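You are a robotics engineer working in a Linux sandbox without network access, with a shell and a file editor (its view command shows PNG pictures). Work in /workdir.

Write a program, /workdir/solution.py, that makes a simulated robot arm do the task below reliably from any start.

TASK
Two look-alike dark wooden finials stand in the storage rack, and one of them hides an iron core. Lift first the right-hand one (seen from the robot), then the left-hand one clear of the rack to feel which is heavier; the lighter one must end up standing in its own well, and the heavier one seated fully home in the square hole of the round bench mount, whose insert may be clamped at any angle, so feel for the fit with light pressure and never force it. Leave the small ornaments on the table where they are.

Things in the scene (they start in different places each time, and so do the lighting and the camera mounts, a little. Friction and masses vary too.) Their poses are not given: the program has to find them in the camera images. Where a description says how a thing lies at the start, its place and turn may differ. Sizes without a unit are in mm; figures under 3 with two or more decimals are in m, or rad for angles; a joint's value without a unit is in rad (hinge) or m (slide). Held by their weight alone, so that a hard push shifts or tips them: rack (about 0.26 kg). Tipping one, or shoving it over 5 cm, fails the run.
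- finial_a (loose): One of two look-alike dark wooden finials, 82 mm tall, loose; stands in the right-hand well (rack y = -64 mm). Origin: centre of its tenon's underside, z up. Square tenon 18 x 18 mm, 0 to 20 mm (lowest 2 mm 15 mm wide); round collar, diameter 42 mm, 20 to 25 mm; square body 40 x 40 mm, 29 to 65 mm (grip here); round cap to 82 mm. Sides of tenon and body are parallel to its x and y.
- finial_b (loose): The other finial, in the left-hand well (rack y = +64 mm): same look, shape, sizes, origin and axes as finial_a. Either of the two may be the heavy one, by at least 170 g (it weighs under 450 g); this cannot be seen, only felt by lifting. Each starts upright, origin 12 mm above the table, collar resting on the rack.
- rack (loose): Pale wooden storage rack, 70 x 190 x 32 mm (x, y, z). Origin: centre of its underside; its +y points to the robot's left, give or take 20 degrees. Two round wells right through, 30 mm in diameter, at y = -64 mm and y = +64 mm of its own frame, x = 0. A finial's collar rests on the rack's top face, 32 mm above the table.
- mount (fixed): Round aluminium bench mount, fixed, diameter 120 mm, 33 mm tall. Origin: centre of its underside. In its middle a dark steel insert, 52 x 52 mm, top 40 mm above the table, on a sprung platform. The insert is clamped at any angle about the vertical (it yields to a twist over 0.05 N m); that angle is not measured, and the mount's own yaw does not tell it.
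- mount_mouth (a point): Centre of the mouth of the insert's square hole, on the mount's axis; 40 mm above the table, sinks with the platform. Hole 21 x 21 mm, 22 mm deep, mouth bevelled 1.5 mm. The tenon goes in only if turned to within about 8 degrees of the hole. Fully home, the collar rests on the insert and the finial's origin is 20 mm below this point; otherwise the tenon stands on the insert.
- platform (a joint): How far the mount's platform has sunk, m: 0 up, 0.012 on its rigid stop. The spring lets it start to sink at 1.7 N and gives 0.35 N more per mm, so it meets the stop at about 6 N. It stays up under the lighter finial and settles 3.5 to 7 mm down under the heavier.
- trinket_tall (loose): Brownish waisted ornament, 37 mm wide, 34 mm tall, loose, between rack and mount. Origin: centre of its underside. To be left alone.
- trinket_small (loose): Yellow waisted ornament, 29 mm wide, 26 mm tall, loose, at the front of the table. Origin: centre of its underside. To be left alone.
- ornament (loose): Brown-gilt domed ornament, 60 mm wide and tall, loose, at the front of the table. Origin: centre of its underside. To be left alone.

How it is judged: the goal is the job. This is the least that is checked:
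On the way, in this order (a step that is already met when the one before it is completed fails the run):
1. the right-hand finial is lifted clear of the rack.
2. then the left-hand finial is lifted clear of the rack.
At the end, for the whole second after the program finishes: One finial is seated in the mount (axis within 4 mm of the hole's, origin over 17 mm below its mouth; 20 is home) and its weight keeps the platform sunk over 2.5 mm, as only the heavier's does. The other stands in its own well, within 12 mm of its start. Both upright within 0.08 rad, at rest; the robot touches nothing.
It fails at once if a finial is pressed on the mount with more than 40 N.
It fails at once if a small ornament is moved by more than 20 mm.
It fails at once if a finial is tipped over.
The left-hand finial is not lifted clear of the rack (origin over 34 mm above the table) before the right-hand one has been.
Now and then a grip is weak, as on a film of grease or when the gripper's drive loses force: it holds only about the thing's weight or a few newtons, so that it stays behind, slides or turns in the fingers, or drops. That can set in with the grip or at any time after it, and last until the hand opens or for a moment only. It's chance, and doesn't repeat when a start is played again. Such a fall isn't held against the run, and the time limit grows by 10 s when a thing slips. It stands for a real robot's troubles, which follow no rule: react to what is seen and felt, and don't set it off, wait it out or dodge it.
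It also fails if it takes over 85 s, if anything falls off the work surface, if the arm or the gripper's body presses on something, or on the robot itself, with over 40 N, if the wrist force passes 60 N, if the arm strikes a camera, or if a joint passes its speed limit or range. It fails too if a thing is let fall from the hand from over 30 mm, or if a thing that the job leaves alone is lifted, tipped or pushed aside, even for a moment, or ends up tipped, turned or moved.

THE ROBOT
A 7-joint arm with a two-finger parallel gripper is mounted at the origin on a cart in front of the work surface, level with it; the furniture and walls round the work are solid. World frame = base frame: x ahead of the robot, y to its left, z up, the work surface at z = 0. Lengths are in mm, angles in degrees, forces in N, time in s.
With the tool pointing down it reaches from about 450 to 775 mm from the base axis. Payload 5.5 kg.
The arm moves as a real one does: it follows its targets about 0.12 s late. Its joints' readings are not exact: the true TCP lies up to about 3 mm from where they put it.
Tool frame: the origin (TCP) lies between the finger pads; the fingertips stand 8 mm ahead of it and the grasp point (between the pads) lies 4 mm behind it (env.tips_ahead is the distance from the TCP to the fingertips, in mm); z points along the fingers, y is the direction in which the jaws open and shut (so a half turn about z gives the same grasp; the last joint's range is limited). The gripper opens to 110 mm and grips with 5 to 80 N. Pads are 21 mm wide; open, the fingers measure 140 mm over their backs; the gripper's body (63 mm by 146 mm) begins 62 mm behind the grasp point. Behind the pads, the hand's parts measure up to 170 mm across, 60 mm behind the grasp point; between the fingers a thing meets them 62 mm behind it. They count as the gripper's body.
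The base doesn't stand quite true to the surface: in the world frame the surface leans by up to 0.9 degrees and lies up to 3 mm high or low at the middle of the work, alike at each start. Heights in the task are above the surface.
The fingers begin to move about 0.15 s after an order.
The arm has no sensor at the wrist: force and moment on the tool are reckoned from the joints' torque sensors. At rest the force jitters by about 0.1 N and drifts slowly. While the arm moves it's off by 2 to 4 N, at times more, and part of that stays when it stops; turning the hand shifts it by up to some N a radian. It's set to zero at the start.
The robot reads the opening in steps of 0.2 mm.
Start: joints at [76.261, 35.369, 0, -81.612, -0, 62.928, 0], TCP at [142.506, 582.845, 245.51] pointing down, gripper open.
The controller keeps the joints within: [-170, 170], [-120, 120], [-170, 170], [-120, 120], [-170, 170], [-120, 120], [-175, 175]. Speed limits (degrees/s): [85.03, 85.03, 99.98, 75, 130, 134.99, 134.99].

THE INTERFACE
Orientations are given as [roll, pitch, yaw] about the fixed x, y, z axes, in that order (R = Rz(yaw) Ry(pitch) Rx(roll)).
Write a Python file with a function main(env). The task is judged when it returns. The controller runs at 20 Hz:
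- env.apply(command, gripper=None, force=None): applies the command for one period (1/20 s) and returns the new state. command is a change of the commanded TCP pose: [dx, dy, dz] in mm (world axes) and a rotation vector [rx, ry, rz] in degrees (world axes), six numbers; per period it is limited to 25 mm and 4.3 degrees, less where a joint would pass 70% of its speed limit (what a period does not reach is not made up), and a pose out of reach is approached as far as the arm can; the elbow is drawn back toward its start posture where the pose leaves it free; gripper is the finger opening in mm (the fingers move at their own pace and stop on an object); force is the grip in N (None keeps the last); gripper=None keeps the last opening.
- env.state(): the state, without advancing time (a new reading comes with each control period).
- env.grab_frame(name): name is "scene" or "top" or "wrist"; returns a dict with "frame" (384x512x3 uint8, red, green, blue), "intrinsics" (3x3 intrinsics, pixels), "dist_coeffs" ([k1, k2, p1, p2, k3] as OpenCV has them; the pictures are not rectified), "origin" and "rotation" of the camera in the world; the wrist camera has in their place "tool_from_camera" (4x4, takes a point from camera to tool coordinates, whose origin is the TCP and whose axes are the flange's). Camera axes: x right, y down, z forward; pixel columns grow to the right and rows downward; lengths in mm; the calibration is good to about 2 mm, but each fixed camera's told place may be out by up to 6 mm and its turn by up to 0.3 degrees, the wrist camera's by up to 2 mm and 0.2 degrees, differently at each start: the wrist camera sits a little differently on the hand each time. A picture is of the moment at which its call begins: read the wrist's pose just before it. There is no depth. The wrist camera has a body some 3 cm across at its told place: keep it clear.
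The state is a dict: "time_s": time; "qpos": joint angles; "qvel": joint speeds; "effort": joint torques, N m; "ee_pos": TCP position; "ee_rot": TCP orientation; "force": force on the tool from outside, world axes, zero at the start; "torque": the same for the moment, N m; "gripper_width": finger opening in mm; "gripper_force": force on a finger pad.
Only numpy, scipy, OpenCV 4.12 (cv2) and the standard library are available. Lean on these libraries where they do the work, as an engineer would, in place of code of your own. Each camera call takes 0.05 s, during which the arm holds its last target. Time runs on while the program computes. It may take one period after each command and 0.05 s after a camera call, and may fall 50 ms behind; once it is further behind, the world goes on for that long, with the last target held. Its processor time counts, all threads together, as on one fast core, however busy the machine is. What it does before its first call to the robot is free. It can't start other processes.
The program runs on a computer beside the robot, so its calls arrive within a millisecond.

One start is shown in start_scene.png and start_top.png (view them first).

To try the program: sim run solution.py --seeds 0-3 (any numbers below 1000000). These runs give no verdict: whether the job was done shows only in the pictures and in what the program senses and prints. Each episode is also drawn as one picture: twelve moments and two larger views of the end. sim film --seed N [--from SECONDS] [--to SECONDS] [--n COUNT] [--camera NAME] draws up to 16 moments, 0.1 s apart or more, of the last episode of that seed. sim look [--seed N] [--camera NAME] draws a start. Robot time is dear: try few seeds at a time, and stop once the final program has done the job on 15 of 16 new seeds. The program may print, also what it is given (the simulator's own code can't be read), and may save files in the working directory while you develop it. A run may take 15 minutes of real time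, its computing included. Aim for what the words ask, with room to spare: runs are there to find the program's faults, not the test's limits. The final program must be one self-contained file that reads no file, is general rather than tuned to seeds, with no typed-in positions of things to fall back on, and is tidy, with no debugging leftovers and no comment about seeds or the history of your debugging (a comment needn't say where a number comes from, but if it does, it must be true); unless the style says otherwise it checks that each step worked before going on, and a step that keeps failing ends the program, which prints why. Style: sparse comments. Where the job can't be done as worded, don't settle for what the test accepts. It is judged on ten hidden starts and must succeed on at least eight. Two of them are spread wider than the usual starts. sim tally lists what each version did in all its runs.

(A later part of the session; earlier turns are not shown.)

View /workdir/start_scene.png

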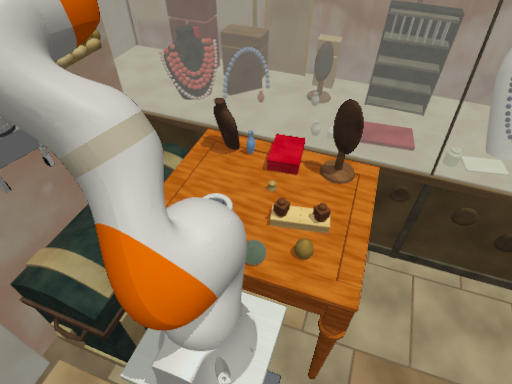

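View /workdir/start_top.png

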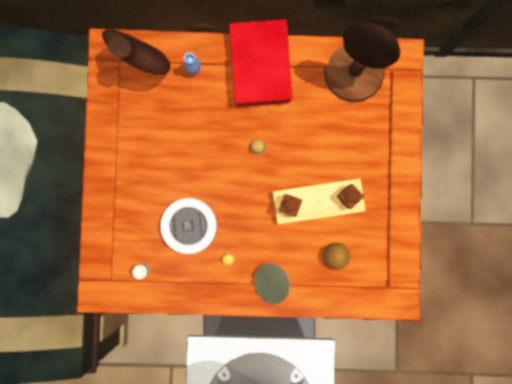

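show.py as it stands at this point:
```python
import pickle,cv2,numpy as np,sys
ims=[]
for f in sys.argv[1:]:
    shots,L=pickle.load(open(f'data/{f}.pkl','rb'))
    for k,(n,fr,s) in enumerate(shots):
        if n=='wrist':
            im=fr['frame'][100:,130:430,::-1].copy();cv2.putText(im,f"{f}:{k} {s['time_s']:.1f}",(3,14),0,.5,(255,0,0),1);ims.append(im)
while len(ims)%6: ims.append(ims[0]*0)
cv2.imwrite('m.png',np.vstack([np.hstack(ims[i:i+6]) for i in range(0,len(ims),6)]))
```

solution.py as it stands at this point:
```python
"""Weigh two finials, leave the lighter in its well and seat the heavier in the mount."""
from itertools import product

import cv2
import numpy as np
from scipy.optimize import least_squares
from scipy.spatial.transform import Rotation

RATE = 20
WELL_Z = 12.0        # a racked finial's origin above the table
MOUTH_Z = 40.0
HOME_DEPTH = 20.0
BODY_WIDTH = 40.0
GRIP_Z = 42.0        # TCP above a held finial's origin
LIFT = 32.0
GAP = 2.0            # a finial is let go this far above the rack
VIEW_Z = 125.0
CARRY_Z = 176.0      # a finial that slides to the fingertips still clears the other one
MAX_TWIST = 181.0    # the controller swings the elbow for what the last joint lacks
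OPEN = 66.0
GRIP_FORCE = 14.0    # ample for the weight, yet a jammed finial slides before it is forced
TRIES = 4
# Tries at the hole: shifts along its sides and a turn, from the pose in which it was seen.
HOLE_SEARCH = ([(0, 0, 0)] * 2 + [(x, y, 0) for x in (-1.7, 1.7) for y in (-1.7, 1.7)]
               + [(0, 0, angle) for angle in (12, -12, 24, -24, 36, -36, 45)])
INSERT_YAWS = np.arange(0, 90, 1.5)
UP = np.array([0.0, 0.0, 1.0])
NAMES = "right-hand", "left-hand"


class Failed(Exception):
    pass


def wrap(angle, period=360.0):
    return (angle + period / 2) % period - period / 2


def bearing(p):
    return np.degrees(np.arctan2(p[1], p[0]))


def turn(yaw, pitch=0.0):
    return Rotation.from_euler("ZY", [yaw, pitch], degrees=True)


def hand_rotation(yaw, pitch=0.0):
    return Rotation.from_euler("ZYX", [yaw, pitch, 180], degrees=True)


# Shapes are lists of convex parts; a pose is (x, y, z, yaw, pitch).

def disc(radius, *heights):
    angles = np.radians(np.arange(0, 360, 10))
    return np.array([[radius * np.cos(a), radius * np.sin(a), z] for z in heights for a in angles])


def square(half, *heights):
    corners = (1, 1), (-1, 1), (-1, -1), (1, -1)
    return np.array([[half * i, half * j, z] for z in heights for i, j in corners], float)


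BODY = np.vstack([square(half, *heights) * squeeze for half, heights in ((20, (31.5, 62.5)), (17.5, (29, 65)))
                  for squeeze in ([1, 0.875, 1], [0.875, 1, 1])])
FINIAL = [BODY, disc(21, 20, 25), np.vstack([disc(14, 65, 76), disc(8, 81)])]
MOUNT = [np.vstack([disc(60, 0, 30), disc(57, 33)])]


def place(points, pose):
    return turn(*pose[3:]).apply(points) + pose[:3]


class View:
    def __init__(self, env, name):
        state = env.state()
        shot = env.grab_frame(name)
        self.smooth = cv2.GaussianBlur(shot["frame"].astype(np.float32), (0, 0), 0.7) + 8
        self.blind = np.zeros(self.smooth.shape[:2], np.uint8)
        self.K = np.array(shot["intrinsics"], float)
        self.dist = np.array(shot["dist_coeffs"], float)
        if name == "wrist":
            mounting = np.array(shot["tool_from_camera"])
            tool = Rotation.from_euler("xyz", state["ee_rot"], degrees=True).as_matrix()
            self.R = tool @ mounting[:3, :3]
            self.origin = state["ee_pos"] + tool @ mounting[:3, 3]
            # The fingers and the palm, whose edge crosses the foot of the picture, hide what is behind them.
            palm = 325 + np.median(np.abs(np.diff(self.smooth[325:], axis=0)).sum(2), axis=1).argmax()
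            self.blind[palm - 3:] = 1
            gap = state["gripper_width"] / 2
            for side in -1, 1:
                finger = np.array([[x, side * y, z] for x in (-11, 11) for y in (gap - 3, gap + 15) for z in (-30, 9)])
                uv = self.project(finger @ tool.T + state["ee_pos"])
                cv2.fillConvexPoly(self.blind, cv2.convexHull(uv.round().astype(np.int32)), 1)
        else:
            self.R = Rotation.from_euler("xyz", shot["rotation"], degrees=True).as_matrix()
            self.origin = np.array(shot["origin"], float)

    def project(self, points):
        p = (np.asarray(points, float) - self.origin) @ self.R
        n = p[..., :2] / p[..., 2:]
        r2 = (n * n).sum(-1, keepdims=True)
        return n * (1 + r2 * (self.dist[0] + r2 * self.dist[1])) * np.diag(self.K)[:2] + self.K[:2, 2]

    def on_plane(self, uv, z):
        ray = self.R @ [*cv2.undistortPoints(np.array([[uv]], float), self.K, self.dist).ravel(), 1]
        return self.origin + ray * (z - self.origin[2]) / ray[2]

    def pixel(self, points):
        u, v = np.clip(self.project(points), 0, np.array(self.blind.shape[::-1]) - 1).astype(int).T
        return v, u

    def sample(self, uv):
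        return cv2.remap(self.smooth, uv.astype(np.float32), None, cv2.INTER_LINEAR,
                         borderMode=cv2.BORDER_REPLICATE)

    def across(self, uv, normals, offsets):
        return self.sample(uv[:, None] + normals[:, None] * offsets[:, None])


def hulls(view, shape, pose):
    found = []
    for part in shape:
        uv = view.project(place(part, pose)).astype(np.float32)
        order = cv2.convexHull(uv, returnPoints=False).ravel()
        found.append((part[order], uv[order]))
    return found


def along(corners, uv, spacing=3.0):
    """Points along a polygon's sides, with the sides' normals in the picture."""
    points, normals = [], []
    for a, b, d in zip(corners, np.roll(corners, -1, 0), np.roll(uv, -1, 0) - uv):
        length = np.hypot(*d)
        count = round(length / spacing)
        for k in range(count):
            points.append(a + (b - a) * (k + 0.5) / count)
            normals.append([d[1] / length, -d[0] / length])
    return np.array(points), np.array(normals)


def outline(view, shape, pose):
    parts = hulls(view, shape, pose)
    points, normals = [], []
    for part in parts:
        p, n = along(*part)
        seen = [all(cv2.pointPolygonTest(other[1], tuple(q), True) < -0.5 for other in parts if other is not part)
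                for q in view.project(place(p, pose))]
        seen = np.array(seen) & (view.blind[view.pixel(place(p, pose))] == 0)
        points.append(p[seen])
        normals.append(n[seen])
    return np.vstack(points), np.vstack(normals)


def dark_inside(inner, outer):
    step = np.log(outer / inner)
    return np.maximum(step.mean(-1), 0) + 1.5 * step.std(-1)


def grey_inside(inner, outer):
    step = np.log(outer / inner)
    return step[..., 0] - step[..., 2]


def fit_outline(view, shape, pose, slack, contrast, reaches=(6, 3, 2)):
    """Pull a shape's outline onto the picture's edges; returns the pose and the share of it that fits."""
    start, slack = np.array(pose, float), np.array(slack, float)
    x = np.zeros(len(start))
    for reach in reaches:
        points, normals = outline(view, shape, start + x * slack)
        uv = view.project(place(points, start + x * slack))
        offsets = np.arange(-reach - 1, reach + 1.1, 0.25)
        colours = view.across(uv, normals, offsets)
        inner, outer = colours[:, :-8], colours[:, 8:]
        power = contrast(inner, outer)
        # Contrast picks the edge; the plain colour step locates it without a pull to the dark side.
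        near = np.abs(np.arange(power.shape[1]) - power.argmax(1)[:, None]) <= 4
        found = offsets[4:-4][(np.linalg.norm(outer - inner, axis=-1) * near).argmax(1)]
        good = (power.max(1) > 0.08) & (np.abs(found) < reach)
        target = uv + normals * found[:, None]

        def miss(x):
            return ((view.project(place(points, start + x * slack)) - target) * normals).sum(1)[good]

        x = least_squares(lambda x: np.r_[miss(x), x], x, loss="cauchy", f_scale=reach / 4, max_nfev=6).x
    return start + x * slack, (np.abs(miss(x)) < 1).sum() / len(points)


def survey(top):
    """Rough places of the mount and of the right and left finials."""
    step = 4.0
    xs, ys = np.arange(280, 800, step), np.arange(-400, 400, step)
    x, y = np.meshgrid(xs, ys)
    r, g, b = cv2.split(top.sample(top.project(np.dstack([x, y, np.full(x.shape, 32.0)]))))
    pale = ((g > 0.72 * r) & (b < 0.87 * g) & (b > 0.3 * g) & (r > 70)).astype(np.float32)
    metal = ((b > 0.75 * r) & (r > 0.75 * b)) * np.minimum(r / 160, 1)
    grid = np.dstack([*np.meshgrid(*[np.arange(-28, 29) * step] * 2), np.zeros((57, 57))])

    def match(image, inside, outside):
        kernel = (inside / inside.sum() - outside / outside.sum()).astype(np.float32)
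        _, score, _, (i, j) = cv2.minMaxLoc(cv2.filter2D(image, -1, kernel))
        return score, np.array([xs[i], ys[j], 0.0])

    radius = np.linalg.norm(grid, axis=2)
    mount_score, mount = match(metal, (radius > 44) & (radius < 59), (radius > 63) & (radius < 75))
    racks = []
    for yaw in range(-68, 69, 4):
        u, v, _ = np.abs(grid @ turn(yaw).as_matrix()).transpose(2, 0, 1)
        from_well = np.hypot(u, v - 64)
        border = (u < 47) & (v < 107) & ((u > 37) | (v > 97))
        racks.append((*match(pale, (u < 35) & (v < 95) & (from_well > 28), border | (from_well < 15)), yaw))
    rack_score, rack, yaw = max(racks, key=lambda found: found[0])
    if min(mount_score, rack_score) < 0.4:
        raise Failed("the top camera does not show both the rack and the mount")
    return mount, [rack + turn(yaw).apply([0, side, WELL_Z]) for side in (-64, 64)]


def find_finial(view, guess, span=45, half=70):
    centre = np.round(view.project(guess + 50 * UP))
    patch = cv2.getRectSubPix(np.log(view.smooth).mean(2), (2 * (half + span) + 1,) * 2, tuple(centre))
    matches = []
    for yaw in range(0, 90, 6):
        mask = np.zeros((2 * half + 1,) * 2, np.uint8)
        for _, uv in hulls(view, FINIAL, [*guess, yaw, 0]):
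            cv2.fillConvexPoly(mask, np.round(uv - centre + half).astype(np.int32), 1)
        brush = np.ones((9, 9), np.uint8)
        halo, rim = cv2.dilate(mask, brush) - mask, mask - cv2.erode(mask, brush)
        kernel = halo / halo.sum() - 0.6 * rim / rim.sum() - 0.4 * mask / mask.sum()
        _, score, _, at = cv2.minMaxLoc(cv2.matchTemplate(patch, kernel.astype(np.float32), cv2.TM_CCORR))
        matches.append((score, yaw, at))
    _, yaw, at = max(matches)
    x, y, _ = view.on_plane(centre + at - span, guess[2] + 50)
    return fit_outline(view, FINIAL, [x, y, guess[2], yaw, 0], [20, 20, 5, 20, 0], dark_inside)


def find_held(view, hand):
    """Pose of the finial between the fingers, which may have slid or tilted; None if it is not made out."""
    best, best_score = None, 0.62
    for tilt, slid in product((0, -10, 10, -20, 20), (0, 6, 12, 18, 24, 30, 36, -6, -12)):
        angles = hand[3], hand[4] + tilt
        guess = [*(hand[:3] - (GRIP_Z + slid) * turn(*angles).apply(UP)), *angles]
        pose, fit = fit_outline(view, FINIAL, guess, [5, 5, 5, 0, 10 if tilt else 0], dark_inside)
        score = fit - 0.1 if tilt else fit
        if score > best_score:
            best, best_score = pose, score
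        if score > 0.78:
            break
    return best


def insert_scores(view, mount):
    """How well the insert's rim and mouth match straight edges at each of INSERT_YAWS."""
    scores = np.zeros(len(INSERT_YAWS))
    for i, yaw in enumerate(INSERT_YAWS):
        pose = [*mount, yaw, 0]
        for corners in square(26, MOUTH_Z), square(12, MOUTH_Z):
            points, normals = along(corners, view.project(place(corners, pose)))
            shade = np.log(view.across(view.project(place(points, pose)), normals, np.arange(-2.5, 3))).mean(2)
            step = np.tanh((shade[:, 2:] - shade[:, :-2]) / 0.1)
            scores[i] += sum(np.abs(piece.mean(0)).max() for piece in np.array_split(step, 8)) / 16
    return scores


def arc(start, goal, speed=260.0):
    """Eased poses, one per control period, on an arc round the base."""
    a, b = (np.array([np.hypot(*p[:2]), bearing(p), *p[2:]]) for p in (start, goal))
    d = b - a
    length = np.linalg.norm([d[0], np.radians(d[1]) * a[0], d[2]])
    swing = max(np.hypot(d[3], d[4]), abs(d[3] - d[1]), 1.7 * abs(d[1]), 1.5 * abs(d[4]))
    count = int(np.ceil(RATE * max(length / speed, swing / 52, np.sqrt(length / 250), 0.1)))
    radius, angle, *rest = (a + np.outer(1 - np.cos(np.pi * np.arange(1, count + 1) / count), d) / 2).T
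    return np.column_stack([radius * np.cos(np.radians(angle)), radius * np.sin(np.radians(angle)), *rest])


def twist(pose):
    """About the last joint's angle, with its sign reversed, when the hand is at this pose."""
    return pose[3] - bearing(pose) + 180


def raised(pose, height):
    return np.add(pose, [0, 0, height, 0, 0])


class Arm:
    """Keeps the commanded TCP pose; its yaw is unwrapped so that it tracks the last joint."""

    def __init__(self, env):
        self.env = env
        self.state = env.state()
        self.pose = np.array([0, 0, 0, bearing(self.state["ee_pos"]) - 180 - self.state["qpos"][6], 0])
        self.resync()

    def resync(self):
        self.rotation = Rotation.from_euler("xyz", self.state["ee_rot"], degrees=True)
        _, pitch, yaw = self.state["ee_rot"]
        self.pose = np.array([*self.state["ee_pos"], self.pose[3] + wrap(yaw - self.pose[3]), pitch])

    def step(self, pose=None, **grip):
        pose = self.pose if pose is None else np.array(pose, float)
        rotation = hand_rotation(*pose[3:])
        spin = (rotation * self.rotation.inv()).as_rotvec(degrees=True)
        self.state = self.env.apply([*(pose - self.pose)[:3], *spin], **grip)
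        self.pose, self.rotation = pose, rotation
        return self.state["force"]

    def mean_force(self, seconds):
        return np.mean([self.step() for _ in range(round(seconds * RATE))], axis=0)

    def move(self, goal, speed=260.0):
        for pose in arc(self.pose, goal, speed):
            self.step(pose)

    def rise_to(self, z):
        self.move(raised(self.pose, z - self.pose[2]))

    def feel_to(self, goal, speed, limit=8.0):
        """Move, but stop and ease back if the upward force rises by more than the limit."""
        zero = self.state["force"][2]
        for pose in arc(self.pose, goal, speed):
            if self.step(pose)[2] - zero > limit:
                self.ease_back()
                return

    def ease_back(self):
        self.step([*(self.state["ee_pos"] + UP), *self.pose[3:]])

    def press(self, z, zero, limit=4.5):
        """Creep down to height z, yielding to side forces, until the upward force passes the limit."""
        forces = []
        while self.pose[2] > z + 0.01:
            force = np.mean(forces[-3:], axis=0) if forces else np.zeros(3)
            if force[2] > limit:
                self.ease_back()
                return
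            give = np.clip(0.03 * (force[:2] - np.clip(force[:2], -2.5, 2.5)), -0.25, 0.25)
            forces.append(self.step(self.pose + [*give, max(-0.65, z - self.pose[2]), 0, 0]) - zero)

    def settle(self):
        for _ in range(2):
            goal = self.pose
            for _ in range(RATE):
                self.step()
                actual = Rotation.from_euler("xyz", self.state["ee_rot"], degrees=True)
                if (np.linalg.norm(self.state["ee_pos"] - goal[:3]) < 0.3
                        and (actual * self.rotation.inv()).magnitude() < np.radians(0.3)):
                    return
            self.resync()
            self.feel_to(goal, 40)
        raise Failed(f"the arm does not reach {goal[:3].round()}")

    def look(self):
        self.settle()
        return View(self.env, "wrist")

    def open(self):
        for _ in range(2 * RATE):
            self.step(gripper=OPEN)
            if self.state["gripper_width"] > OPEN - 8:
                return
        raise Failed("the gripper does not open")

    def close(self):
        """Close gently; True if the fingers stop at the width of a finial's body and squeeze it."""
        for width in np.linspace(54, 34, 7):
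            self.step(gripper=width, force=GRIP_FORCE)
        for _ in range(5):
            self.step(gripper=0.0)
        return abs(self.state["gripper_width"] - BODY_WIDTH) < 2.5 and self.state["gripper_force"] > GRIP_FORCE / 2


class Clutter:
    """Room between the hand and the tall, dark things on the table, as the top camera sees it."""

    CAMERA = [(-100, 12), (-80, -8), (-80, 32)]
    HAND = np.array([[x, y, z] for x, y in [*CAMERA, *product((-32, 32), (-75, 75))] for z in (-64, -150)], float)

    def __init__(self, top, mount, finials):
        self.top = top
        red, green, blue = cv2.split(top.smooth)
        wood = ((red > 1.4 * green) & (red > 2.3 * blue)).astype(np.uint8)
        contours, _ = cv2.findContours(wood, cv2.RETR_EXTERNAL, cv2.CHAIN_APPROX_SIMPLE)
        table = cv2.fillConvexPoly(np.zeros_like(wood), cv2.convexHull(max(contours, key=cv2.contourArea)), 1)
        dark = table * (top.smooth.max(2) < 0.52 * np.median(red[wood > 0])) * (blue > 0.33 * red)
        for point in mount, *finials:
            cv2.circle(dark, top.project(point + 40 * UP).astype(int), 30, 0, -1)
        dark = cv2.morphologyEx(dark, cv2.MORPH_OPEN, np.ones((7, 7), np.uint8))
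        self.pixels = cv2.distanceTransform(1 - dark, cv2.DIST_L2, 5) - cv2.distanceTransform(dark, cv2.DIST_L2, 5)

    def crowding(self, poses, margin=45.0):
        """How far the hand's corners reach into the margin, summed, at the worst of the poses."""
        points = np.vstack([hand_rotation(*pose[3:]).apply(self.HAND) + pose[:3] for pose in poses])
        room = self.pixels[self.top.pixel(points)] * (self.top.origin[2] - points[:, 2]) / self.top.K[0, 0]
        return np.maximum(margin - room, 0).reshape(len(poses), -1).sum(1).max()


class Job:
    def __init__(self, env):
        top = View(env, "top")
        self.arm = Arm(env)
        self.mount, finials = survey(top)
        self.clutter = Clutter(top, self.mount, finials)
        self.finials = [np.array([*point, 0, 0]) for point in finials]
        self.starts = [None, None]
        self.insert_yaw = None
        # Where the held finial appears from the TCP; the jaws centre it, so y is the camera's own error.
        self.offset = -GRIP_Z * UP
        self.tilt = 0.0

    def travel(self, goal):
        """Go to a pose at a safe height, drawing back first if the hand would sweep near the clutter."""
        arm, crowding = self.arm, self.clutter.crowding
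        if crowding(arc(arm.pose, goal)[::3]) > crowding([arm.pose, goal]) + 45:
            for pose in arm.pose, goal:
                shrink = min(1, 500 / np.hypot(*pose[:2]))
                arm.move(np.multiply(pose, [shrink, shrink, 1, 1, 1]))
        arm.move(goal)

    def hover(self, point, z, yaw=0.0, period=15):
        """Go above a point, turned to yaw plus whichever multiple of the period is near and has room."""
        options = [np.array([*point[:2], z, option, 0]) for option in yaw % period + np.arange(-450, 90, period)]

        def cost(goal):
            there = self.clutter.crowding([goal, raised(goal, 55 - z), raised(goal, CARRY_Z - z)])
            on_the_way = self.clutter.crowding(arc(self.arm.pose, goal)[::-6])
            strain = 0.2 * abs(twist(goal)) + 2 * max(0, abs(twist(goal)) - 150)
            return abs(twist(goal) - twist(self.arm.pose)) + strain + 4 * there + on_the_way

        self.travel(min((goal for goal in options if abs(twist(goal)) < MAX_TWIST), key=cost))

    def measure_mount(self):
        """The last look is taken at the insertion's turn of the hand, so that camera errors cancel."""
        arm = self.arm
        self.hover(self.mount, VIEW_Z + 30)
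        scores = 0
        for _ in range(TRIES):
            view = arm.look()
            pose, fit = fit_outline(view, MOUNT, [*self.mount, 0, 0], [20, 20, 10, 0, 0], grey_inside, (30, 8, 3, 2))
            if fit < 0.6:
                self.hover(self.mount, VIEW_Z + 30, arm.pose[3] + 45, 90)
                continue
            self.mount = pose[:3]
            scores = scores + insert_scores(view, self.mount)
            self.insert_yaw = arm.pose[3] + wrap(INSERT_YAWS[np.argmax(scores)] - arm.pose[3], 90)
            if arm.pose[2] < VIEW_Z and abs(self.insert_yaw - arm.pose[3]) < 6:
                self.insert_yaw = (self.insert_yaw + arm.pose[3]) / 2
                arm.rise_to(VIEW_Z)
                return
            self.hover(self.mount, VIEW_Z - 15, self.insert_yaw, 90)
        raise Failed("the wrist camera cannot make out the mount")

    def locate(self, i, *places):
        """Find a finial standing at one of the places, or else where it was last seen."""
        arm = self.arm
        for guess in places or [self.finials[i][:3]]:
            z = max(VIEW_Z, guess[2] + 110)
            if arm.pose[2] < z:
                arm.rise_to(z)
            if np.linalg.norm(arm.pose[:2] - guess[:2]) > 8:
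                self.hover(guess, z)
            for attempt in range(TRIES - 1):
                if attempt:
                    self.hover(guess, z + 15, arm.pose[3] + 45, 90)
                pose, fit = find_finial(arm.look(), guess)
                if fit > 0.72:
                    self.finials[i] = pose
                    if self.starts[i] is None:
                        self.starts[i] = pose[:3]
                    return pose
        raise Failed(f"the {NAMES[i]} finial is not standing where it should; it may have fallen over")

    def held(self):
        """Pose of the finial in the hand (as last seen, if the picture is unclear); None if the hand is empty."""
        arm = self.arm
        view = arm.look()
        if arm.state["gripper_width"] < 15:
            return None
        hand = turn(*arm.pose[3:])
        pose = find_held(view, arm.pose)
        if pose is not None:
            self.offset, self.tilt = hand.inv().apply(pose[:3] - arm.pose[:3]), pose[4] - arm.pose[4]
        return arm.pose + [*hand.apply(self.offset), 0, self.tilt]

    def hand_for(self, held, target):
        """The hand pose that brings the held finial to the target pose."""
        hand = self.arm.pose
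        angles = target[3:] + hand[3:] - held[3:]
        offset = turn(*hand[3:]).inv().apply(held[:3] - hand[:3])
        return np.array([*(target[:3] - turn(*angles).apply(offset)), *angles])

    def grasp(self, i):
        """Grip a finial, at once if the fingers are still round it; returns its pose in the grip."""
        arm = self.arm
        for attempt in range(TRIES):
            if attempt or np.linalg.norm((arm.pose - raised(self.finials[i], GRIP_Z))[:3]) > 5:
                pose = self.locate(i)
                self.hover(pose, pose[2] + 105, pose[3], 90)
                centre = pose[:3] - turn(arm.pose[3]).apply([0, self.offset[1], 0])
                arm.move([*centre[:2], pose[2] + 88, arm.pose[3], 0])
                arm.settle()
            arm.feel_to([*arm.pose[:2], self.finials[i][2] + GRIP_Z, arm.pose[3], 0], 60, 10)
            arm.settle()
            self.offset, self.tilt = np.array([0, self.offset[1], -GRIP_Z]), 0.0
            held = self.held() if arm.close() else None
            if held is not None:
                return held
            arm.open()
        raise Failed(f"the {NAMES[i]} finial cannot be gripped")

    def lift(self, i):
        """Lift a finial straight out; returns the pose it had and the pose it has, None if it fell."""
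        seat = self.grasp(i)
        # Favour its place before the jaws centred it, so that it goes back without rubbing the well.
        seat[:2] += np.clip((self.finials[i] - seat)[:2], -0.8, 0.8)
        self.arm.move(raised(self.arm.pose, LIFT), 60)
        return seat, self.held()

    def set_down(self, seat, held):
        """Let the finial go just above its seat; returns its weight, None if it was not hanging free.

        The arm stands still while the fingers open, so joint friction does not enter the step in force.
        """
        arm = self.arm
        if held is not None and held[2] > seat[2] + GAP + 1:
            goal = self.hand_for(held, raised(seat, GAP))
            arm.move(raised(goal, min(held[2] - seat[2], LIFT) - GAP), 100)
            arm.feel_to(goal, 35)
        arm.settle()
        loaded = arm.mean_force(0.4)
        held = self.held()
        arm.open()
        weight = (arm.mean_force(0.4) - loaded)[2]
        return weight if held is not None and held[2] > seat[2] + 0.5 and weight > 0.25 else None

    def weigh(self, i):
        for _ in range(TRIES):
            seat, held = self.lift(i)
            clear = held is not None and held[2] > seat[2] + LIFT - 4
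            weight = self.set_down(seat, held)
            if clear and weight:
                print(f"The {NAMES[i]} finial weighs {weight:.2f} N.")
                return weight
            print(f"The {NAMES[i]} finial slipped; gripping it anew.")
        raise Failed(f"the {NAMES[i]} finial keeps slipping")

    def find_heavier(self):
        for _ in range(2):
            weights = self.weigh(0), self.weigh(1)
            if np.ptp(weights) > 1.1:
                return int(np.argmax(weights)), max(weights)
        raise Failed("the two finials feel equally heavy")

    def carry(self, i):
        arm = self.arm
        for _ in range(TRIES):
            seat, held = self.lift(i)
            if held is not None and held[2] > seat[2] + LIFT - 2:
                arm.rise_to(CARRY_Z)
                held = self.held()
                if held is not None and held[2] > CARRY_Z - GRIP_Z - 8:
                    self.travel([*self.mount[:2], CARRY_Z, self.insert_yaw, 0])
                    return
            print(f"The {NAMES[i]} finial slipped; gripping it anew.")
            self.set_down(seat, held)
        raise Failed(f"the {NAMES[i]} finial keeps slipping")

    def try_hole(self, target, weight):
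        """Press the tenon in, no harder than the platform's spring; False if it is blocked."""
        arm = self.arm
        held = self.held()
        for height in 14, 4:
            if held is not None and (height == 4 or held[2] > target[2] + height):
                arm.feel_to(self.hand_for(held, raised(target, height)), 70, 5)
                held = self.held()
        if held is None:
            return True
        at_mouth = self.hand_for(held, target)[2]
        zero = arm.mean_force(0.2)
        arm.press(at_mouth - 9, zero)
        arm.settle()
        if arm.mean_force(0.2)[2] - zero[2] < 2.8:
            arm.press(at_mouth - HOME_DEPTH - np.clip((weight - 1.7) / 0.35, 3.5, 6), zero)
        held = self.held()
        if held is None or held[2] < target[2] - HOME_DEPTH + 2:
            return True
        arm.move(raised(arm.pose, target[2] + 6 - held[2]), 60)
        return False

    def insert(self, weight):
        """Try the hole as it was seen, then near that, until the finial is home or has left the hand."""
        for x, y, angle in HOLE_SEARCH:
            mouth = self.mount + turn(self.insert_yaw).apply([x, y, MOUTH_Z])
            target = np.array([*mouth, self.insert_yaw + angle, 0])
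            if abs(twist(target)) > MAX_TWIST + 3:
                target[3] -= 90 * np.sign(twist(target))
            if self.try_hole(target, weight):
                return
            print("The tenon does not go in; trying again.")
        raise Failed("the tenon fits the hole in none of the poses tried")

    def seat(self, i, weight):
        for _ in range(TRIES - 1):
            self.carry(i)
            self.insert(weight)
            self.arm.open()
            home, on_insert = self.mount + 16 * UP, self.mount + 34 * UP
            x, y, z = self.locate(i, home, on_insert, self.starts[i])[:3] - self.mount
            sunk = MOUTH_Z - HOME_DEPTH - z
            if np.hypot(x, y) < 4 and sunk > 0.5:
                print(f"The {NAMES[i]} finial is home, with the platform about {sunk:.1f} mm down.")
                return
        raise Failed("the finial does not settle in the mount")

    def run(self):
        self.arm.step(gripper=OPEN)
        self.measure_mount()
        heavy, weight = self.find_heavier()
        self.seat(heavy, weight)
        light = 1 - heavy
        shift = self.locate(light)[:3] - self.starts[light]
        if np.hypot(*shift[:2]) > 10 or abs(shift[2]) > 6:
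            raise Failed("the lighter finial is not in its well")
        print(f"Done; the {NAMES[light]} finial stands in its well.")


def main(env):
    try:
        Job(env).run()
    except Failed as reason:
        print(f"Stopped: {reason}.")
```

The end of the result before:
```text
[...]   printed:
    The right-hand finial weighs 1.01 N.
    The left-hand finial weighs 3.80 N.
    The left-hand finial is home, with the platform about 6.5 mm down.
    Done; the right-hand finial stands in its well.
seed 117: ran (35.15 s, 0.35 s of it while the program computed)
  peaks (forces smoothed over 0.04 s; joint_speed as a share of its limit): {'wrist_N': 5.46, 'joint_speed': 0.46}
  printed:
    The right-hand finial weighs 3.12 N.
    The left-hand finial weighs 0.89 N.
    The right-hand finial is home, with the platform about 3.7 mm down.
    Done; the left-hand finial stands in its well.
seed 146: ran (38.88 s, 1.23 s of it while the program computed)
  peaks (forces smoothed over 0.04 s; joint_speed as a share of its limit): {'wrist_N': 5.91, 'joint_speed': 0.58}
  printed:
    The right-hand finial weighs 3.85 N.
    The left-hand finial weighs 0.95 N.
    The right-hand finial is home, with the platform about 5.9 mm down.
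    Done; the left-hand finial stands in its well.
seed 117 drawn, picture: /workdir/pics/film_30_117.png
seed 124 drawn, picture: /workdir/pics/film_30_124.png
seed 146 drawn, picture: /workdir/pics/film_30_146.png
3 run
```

```bash
cd /workdir; sim run solution.py --seeds 5000-5007 | grep -v drawn | sed 's/(forces.*limit)//'
```

```text
seed 5000: ran (32.84 s, 0.59 s of it while the program computed)
  peaks : {'wrist_N': 5.58, 'joint_speed': 0.48}
  printed:
    The right-hand finial weighs 0.86 N.
    The left-hand finial weighs 3.81 N.
    The left-hand finial is home, with the platform about 3.6 mm down.
    Done; the right-hand finial stands in its well.
seed 5001: ran (36.11 s, 0.41 s of it while the program computed)
  peaks : {'wrist_N': 5.94, 'joint_speed': 0.6}
  printed:
    The right-hand finial weighs 3.29 N.
    The left-hand finial weighs 1.20 N.
    The right-hand finial is home, with the platform about 3.9 mm down.
    Done; the left-hand finial stands in its well.
seed 5002: ran (34.64 s, 0.54 s of it while the program computed)
  peaks : {'wrist_N': 6.13, 'joint_speed': 0.48}
  printed:
    The right-hand finial weighs 3.92 N.
    The left-hand finial weighs 1.11 N.
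    The right-hand finial is home, with the platform about 4.8 mm down.
    Done; the left-hand finial stands in its well.
seed 5003: ran (41.23 s, 2.23 s of it while the program computed)
  peaks : {'wrist_N': 5.92, 'joint_speed': 0.67}
  printed:
    The right-hand finial weighs 1.12 N.
    The left-hand finial slipped; gripping it anew.
    The left-hand finial weighs 3.37 N.
    The left-hand finial is home, with the platform about 3.2 mm down.
    Done; the right-hand finial stands in its well.
seed 5004: ran (48.38 s, 2.88 s of it while the program computed)
  peaks : {'wrist_N': 6.25, 'joint_speed': 0.47}
  printed:
    The right-hand finial slipped; gripping it anew.
    The right-hand finial weighs 1.04 N.
    The left-hand finial weighs 3.62 N.
    The tenon does not go in; trying again.
    The tenon does not go in; trying again.
    The tenon does not go in; trying again.
    The tenon does not go in; trying again.
    The left-hand finial is home, with the platform about 4.8 mm down.
    Done; the right-hand finial stands in its well.
seed 5005: ran (41.87 s, 0.77 s of it while the program computed)
  peaks : {'wrist_N': 6.04, 'joint_speed': 0.51}
  printed:
    The right-hand finial slipped; gripping it anew.
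    The right-hand finial weighs 3.28 N.
    The left-hand finial weighs 0.91 N.
    The right-hand finial is home, with the platform about 5.3 mm down.
    Done; the left-hand finial stands in its well.
seed 5006: ran (34.49 s, 0.59 s of it while the program computed)
  peaks : {'wrist_N': 5.76, 'joint_speed': 0.45}
  printed:
    The right-hand finial weighs 3.47 N.
    The left-hand finial weighs 1.26 N.
    The right-hand finial is home, with the platform about 3.7 mm down.
    Done; the left-hand finial stands in its well.
seed 5007: ran (33.9 s, 0.45 s of it while the program computed)
  peaks : {'wrist_N': 5.92, 'joint_speed': 0.51}
  printed:
    The right-hand finial weighs 1.00 N.
    The left-hand finial weighs 3.62 N.
    The left-hand finial is home, with the platform about 5.7 mm down.
    Done; the right-hand finial stands in its well.
8 run
```

```bash
cd /workdir; cat solution.py dev_tail.py - > dev.py <<'E'
_mm=Job.measure_mount
def mm(s): _mm(s); print('mount',s.mount.round(1),s.insert_yaw%90)
Job.measure_mount=mm
_mf=Arm.mean_force
def mf(s,t):
    f=_mf(s,t)
    if t==.2: print('   F',f.round(1),s.pose.round(1))
    return f
Arm.mean_force=mf
E
sim run dev.py --seeds 5004 | tee o.txt; python3 show.py $(grep -o 'r[0-9]*.pkl' o.txt | cut -d. -f1)
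```

View /workdir/m.png

```text
seed 5004: ran (31.47 s, 0.47 s of it while the program computed)
  peaks (forces smoothed over 0.04 s; joint_speed as a share of its limit): {'wrist_N': 26.23, 'joint_speed': 0.47}
  printed:
    mount [484.4 189.1  -0.4] 81.0
       finial [ 530.9 -135.3   12.1    3.2    0. ] 1.0
       held [  0.2  -0.1 -40.5] 13.6 0.0 0.88
       held [  0.1  -0.2 -40.7] 45.3 0.0 0.85
       held [  1.7  -0.1 -44.4] 15.9 -3.0 0.96
    The right-hand finial weighs 0.90 N.
       finial [482.  -16.6  12.1   2.6   0. ] 0.95
       held [  0.1  -0.1 -41.3] 12.8 0.0 0.88
       held [  0.1  -0.  -41.4] 44.7 0.0 0.92
       held [  0.1  -0.  -41.3] 14.8 0.0 0.9
    The left-hand finial weighs 3.75 N.
       held [  0.1  -0.1 -41.1] 13.0 0.0 0.93
       held [  0.1  -0.  -41.3] 44.7 0.0 0.85
       held [  0.3  -0.  -41.6] 134.4 0.0 0.9
       held [  0.3   0.2 -41.3] 134.7 0.0 0.9
       held [  0.2  -0.  -40.9] 54.0 0.0 0.92
       held [  0.1  -0.  -40.8] 43.7 0.0 0.92
       F [-1.   0.7 -3.9] [ 484.6  189.1   84.5 -189.     0. ]
       F [-1.2  0.9 -4.2] [ 484.6  189.1   71.4 -189.     0. ]
       held [ -0.1  -0.1 -40.6] 13.9 0.0 0.88
       finial [484.6 189.4  15.   80.7   0. ] 0.93
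    The left-hand finial is home, with the platform about 4.6 mm down.
       finial [ 530.5 -135.3   12.     3.7    0. ] 0.96
    Done; the right-hand finial stands in its well.
    data/r21.pkl
seed 5004 drawn, picture: /workdir/pics/film_39_5004.png
1 run
```

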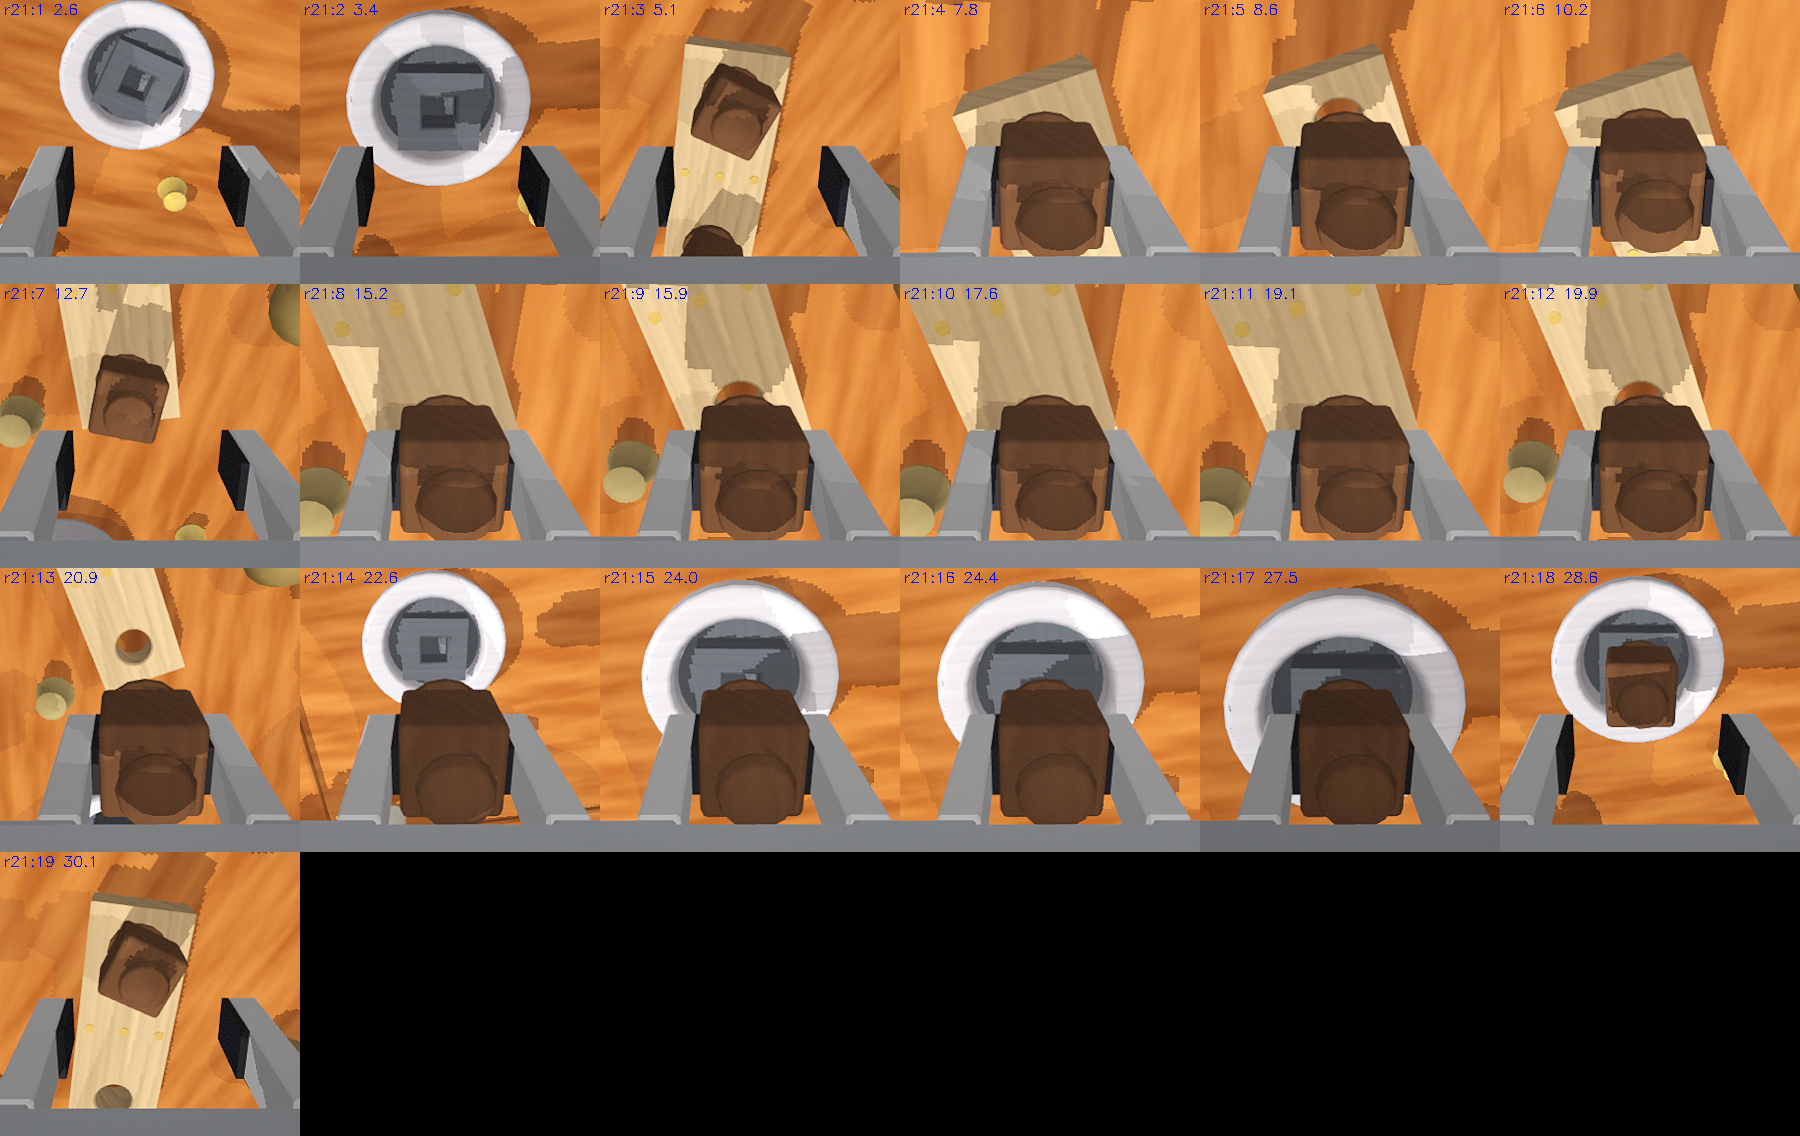

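```bash
cd /workdir; python3 - <<'E'
def rep(s,a,b):
    assert s.count(a)==1,(a,s.count(a)); return s.replace(a,b)
s=open('solution.py').read()
s=rep(s,"if np.ptp(weights) > 1.1:","if np.ptp(weights) > 1.1 and max(weights) > SPRING_PRELOAD + 0.6:")
s=rep(s,"the two finials feel equally heavy","neither finial feels clearly the heavier")
s=rep(s,"(weight - 1.7) / 0.35","(weight - SPRING_PRELOAD) / SPRING_RATE")
s=rep(s,"BODY_WIDTH = 40.0\n","SPRING_PRELOAD = 1.7\nSPRING_RATE = 0.35\nBODY_WIDTH = 40.0\n")
s=rep(s,"            arm.press(at_mouth - HOME_DEPTH - np.clip((weight - SPRING_PRELOAD) / SPRING_RATE, 3.5, 6), zero)\n","            sink = np.clip((weight - SPRING_PRELOAD) / SPRING_RATE, 3.5, 6)\n            arm.press(at_mouth - HOME_DEPTH - sink, zero)\n")
s=rep(s,"its yaw is unwrapped so that it tracks the last joint","its yaw is unwrapped so that it tracks the last joint")
open('solution.py','w').write(s)
E
sed -n '30,/^class Job/p' solution.py; awk 'length>120' solution.py
```

```text
NAMES = "right-hand", "left-hand"


class Failed(Exception):
    pass


def wrap(angle, period=360.0):
    return (angle + period / 2) % period - period / 2


def bearing(p):
    return np.degrees(np.arctan2(p[1], p[0]))


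def turn(yaw, pitch=0.0):
    return Rotation.from_euler("ZY", [yaw, pitch], degrees=True)


def hand_rotation(yaw, pitch=0.0):
    return Rotation.from_euler("ZYX", [yaw, pitch, 180], degrees=True)


# Shapes are lists of convex parts; a pose is (x, y, z, yaw, pitch).

def disc(radius, *heights):
    angles = np.radians(np.arange(0, 360, 10))
    return np.array([[radius * np.cos(a), radius * np.sin(a), z] for z in heights for a in angles])


def square(half, *heights):
    corners = (1, 1), (-1, 1), (-1, -1), (1, -1)
    return np.array([[half * i, half * j, z] for z in heights for i, j in corners], float)


BODY = np.vstack([square(half, *heights) * squeeze for half, heights in ((20, (31.5, 62.5)), (17.5, (29, 65)))
                  for squeeze in ([1, 0.875, 1], [0.875, 1, 1])])
FINIAL = [BODY, disc(21, 20, 25), np.vstack([disc(14, 65, 76), disc(8, 81)])]
MOUNT = [np.vstack([disc(60, 0, 30), disc(57, 33)])]


def place(points, pose):
    return turn(*pose[3:]).apply(points) + pose[:3]


class View:
    def __init__(self, env, name):
        state = env.state()
        shot = env.grab_frame(name)
        self.smooth = cv2.GaussianBlur(shot["frame"].astype(np.float32), (0, 0), 0.7) + 8
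        self.blind = np.zeros(self.smooth.shape[:2], np.uint8)
        self.K = np.array(shot["intrinsics"], float)
        self.dist = np.array(shot["dist_coeffs"], float)
        if name == "wrist":
            mounting = np.array(shot["tool_from_camera"])
            tool = Rotation.from_euler("xyz", state["ee_rot"], degrees=True).as_matrix()
            self.R = tool @ mounting[:3, :3]
            self.origin = state["ee_pos"] + tool @ mounting[:3, 3]
            # The fingers and the palm, whose edge crosses the foot of the picture, hide what is behind them.
            palm = 325 + np.median(np.abs(np.diff(self.smooth[325:], axis=0)).sum(2), axis=1).argmax()
            self.blind[palm - 3:] = 1
            gap = state["gripper_width"] / 2
            for side in -1, 1:
                finger = np.array([[x, side * y, z] for x in (-11, 11) for y in (gap - 3, gap + 15) for z in (-30, 9)])
                uv = self.project(finger @ tool.T + state["ee_pos"])
                cv2.fillConvexPoly(self.blind, cv2.convexHull(uv.round().astype(np.int32)), 1)
        else:
            self.R = Rotation.from_euler("xyz", shot["rotation"], degrees=True).as_matrix()
            self.origin = np.array(shot["origin"], float)

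    def project(self, points):
        p = (np.asarray(points, float) - self.origin) @ self.R
        n = p[..., :2] / p[..., 2:]
        r2 = (n * n).sum(-1, keepdims=True)
        return n * (1 + r2 * (self.dist[0] + r2 * self.dist[1])) * np.diag(self.K)[:2] + self.K[:2, 2]

    def on_plane(self, uv, z):
        ray = self.R @ [*cv2.undistortPoints(np.array([[uv]], float), self.K, self.dist).ravel(), 1]
        return self.origin + ray * (z - self.origin[2]) / ray[2]

    def pixel(self, points):
        u, v = np.clip(self.project(points), 0, np.array(self.blind.shape[::-1]) - 1).astype(int).T
        return v, u

    def sample(self, uv):
        return cv2.remap(self.smooth, uv.astype(np.float32), None, cv2.INTER_LINEAR,
                         borderMode=cv2.BORDER_REPLICATE)

    def across(self, uv, normals, offsets):
        return self.sample(uv[:, None] + normals[:, None] * offsets[:, None])


def hulls(view, shape, pose):
    found = []
    for part in shape:
        uv = view.project(place(part, pose)).astype(np.float32)
        order = cv2.convexHull(uv, returnPoints=False).ravel()
        found.append((part[order], uv[order]))
    return found


def along(corners, uv, spacing=3.0):
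    """Points along a polygon's sides, with the sides' normals in the picture."""
    points, normals = [], []
    for a, b, d in zip(corners, np.roll(corners, -1, 0), np.roll(uv, -1, 0) - uv):
        length = np.hypot(*d)
        count = round(length / spacing)
        for k in range(count):
            points.append(a + (b - a) * (k + 0.5) / count)
            normals.append([d[1] / length, -d[0] / length])
    return np.array(points), np.array(normals)


def outline(view, shape, pose):
    parts = hulls(view, shape, pose)
    points, normals = [], []
    for part in parts:
        p, n = along(*part)
        seen = [all(cv2.pointPolygonTest(other[1], tuple(q), True) < -0.5 for other in parts if other is not part)
                for q in view.project(place(p, pose))]
        seen = np.array(seen) & (view.blind[view.pixel(place(p, pose))] == 0)
        points.append(p[seen])
        normals.append(n[seen])
    return np.vstack(points), np.vstack(normals)


def dark_inside(inner, outer):
    step = np.log(outer / inner)
    return np.maximum(step.mean(-1), 0) + 1.5 * step.std(-1)


def grey_inside(inner, outer):
    step = np.log(outer / inner)
    return step[..., 0] - step[..., 2]


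def fit_outline(view, shape, pose, slack, contrast, reaches=(6, 3, 2)):
    """Pull a shape's outline onto the picture's edges; returns the pose and the share of it that fits."""
    start, slack = np.array(pose, float), np.array(slack, float)
    x = np.zeros(len(start))
    for reach in reaches:
        points, normals = outline(view, shape, start + x * slack)
        uv = view.project(place(points, start + x * slack))
        offsets = np.arange(-reach - 1, reach + 1.1, 0.25)
        colours = view.across(uv, normals, offsets)
        inner, outer = colours[:, :-8], colours[:, 8:]
        power = contrast(inner, outer)
        # Contrast picks the edge; the plain colour step locates it without a pull to the dark side.
        near = np.abs(np.arange(power.shape[1]) - power.argmax(1)[:, None]) <= 4
        found = offsets[4:-4][(np.linalg.norm(outer - inner, axis=-1) * near).argmax(1)]
        good = (power.max(1) > 0.08) & (np.abs(found) < reach)
        target = uv + normals * found[:, None]

        def miss(x):
            return ((view.project(place(points, start + x * slack)) - target) * normals).sum(1)[good]

        x = least_squares(lambda x: np.r_[miss(x), x], x, loss="cauchy", f_scale=reach / 4, max_nfev=6).x
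    return start + x * slack, (np.abs(miss(x)) < 1).sum() / len(points)


def survey(top):
    """Rough places of the mount and of the right and left finials."""
    step = 4.0
    xs, ys = np.arange(280, 800, step), np.arange(-400, 400, step)
    x, y = np.meshgrid(xs, ys)
    r, g, b = cv2.split(top.sample(top.project(np.dstack([x, y, np.full(x.shape, 32.0)]))))
    pale = ((g > 0.72 * r) & (b < 0.87 * g) & (b > 0.3 * g) & (r > 70)).astype(np.float32)
    metal = ((b > 0.75 * r) & (r > 0.75 * b)) * np.minimum(r / 160, 1)
    grid = np.dstack([*np.meshgrid(*[np.arange(-28, 29) * step] * 2), np.zeros((57, 57))])

    def match(image, inside, outside):
        kernel = (inside / inside.sum() - outside / outside.sum()).astype(np.float32)
        _, score, _, (i, j) = cv2.minMaxLoc(cv2.filter2D(image, -1, kernel))
        return score, np.array([xs[i], ys[j], 0.0])

    radius = np.linalg.norm(grid, axis=2)
    mount_score, mount = match(metal, (radius > 44) & (radius < 59), (radius > 63) & (radius < 75))
    racks = []
    for yaw in range(-68, 69, 4):
        u, v, _ = np.abs(grid @ turn(yaw).as_matrix()).transpose(2, 0, 1)
        from_well = np.hypot(u, v - 64)
        border = (u < 47) & (v < 107) & ((u > 37) | (v > 97))
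        racks.append((*match(pale, (u < 35) & (v < 95) & (from_well > 28), border | (from_well < 15)), yaw))
    rack_score, rack, yaw = max(racks, key=lambda found: found[0])
    if min(mount_score, rack_score) < 0.4:
        raise Failed("the top camera does not show both the rack and the mount")
    return mount, [rack + turn(yaw).apply([0, side, WELL_Z]) for side in (-64, 64)]


def find_finial(view, guess, span=45, half=70):
    centre = np.round(view.project(guess + 50 * UP))
    patch = cv2.getRectSubPix(np.log(view.smooth).mean(2), (2 * (half + span) + 1,) * 2, tuple(centre))
    matches = []
    for yaw in range(0, 90, 6):
        mask = np.zeros((2 * half + 1,) * 2, np.uint8)
        for _, uv in hulls(view, FINIAL, [*guess, yaw, 0]):
            cv2.fillConvexPoly(mask, np.round(uv - centre + half).astype(np.int32), 1)
        brush = np.ones((9, 9), np.uint8)
        halo, rim = cv2.dilate(mask, brush) - mask, mask - cv2.erode(mask, brush)
        kernel = halo / halo.sum() - 0.6 * rim / rim.sum() - 0.4 * mask / mask.sum()
        _, score, _, at = cv2.minMaxLoc(cv2.matchTemplate(patch, kernel.astype(np.float32), cv2.TM_CCORR))
        matches.append((score, yaw, at))
    _, yaw, at = max(matches)
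    x, y, _ = view.on_plane(centre + at - span, guess[2] + 50)
    return fit_outline(view, FINIAL, [x, y, guess[2], yaw, 0], [20, 20, 5, 20, 0], dark_inside)


def find_held(view, hand):
    """Pose of the finial between the fingers, which may have slid or tilted; None if it is not made out."""
    best, best_score = None, 0.62
    for tilt, slid in product((0, -10, 10, -20, 20), (0, 6, 12, 18, 24, 30, 36, -6, -12)):
        angles = hand[3], hand[4] + tilt
        guess = [*(hand[:3] - (GRIP_Z + slid) * turn(*angles).apply(UP)), *angles]
        pose, fit = fit_outline(view, FINIAL, guess, [5, 5, 5, 0, 10 if tilt else 0], dark_inside)
        score = fit - 0.1 if tilt else fit
        if score > best_score:
            best, best_score = pose, score
        if score > 0.78:
            break
    return best


def insert_scores(view, mount):
    """How well the insert's rim and mouth match straight edges at each of INSERT_YAWS."""
    scores = np.zeros(len(INSERT_YAWS))
    for i, yaw in enumerate(INSERT_YAWS):
        pose = [*mount, yaw, 0]
        for corners in square(26, MOUTH_Z), square(12, MOUTH_Z):
            points, normals = along(corners, view.project(place(corners, pose)))
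            shade = np.log(view.across(view.project(place(points, pose)), normals, np.arange(-2.5, 3))).mean(2)
            step = np.tanh((shade[:, 2:] - shade[:, :-2]) / 0.1)
            scores[i] += sum(np.abs(piece.mean(0)).max() for piece in np.array_split(step, 8)) / 16
    return scores


def arc(start, goal, speed=260.0):
    """Eased poses, one per control period, on an arc round the base."""
    a, b = (np.array([np.hypot(*p[:2]), bearing(p), *p[2:]]) for p in (start, goal))
    d = b - a
    length = np.linalg.norm([d[0], np.radians(d[1]) * a[0], d[2]])
    swing = max(np.hypot(d[3], d[4]), abs(d[3] - d[1]), 1.7 * abs(d[1]), 1.5 * abs(d[4]))
    count = int(np.ceil(RATE * max(length / speed, swing / 52, np.sqrt(length / 250), 0.1)))
    radius, angle, *rest = (a + np.outer(1 - np.cos(np.pi * np.arange(1, count + 1) / count), d) / 2).T
    return np.column_stack([radius * np.cos(np.radians(angle)), radius * np.sin(np.radians(angle)), *rest])


def twist(pose):
    """About the last joint's angle, with its sign reversed, when the hand is at this pose."""
    return pose[3] - bearing(pose) + 180


def raised(pose, height):
    return np.add(pose, [0, 0, height, 0, 0])


class Arm:
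    """Keeps the commanded TCP pose; its yaw is unwrapped so that it tracks the last joint."""

    def __init__(self, env):
        self.env = env
        self.state = env.state()
        self.pose = np.array([0, 0, 0, bearing(self.state["ee_pos"]) - 180 - self.state["qpos"][6], 0])
        self.resync()

    def resync(self):
        self.rotation = Rotation.from_euler("xyz", self.state["ee_rot"], degrees=True)
        _, pitch, yaw = self.state["ee_rot"]
        self.pose = np.array([*self.state["ee_pos"], self.pose[3] + wrap(yaw - self.pose[3]), pitch])

    def step(self, pose=None, **grip):
        pose = self.pose if pose is None else np.array(pose, float)
        rotation = hand_rotation(*pose[3:])
        spin = (rotation * self.rotation.inv()).as_rotvec(degrees=True)
        self.state = self.env.apply([*(pose - self.pose)[:3], *spin], **grip)
        self.pose, self.rotation = pose, rotation
        return self.state["force"]

    def mean_force(self, seconds):
        return np.mean([self.step() for _ in range(round(seconds * RATE))], axis=0)

    def move(self, goal, speed=260.0):
        for pose in arc(self.pose, goal, speed):
            self.step(pose)

    def rise_to(self, z):
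        self.move(raised(self.pose, z - self.pose[2]))

    def feel_to(self, goal, speed, limit=8.0):
        """Move, but stop and ease back if the upward force rises by more than the limit."""
        zero = self.state["force"][2]
        for pose in arc(self.pose, goal, speed):
            if self.step(pose)[2] - zero > limit:
                self.ease_back()
                return

    def ease_back(self):
        self.step([*(self.state["ee_pos"] + UP), *self.pose[3:]])

    def press(self, z, zero, limit=4.5):
        """Creep down to height z, yielding to side forces, until the upward force passes the limit."""
        forces = []
        while self.pose[2] > z + 0.01:
            force = np.mean(forces[-3:], axis=0) if forces else np.zeros(3)
            if force[2] > limit:
                self.ease_back()
                return
            give = np.clip(0.03 * (force[:2] - np.clip(force[:2], -2.5, 2.5)), -0.25, 0.25)
            forces.append(self.step(self.pose + [*give, max(-0.65, z - self.pose[2]), 0, 0]) - zero)

    def settle(self):
        for _ in range(2):
            goal = self.pose
            for _ in range(RATE):
                self.step()
                actual = Rotation.from_euler("xyz", self.state["ee_rot"], degrees=True)
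                if (np.linalg.norm(self.state["ee_pos"] - goal[:3]) < 0.3
                        and (actual * self.rotation.inv()).magnitude() < np.radians(0.3)):
                    return
            self.resync()
            self.feel_to(goal, 40)
        raise Failed(f"the arm does not reach {goal[:3].round()}")

    def look(self):
        self.settle()
        return View(self.env, "wrist")

    def open(self):
        for _ in range(2 * RATE):
            self.step(gripper=OPEN)
            if self.state["gripper_width"] > OPEN - 8:
                return
        raise Failed("the gripper does not open")

    def close(self):
        """Close gently; True if the fingers stop at the width of a finial's body and squeeze it."""
        for width in np.linspace(54, 34, 7):
            self.step(gripper=width, force=GRIP_FORCE)
        for _ in range(5):
            self.step(gripper=0.0)
        return abs(self.state["gripper_width"] - BODY_WIDTH) < 2.5 and self.state["gripper_force"] > GRIP_FORCE / 2


class Clutter:
    """Room between the hand and the tall, dark things on the table, as the top camera sees it."""

    CAMERA = [(-100, 12), (-80, -8), (-80, 32)]
    HAND = np.array([[x, y, z] for x, y in [*CAMERA, *product((-32, 32), (-75, 75))] for z in (-64, -150)], float)

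    def __init__(self, top, mount, finials):
        self.top = top
        red, green, blue = cv2.split(top.smooth)
        wood = ((red > 1.4 * green) & (red > 2.3 * blue)).astype(np.uint8)
        contours, _ = cv2.findContours(wood, cv2.RETR_EXTERNAL, cv2.CHAIN_APPROX_SIMPLE)
        table = cv2.fillConvexPoly(np.zeros_like(wood), cv2.convexHull(max(contours, key=cv2.contourArea)), 1)
        dark = table * (top.smooth.max(2) < 0.52 * np.median(red[wood > 0])) * (blue > 0.33 * red)
        for point in mount, *finials:
            cv2.circle(dark, top.project(point + 40 * UP).astype(int), 30, 0, -1)
        dark = cv2.morphologyEx(dark, cv2.MORPH_OPEN, np.ones((7, 7), np.uint8))
        self.pixels = cv2.distanceTransform(1 - dark, cv2.DIST_L2, 5) - cv2.distanceTransform(dark, cv2.DIST_L2, 5)

    def crowding(self, poses, margin=45.0):
        """How far the hand's corners reach into the margin, summed, at the worst of the poses."""
        points = np.vstack([hand_rotation(*pose[3:]).apply(self.HAND) + pose[:3] for pose in poses])
        room = self.pixels[self.top.pixel(points)] * (self.top.origin[2] - points[:, 2]) / self.top.K[0, 0]
        return np.maximum(margin - room, 0).reshape(len(poses), -1).sum(1).max()


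class Job:
```

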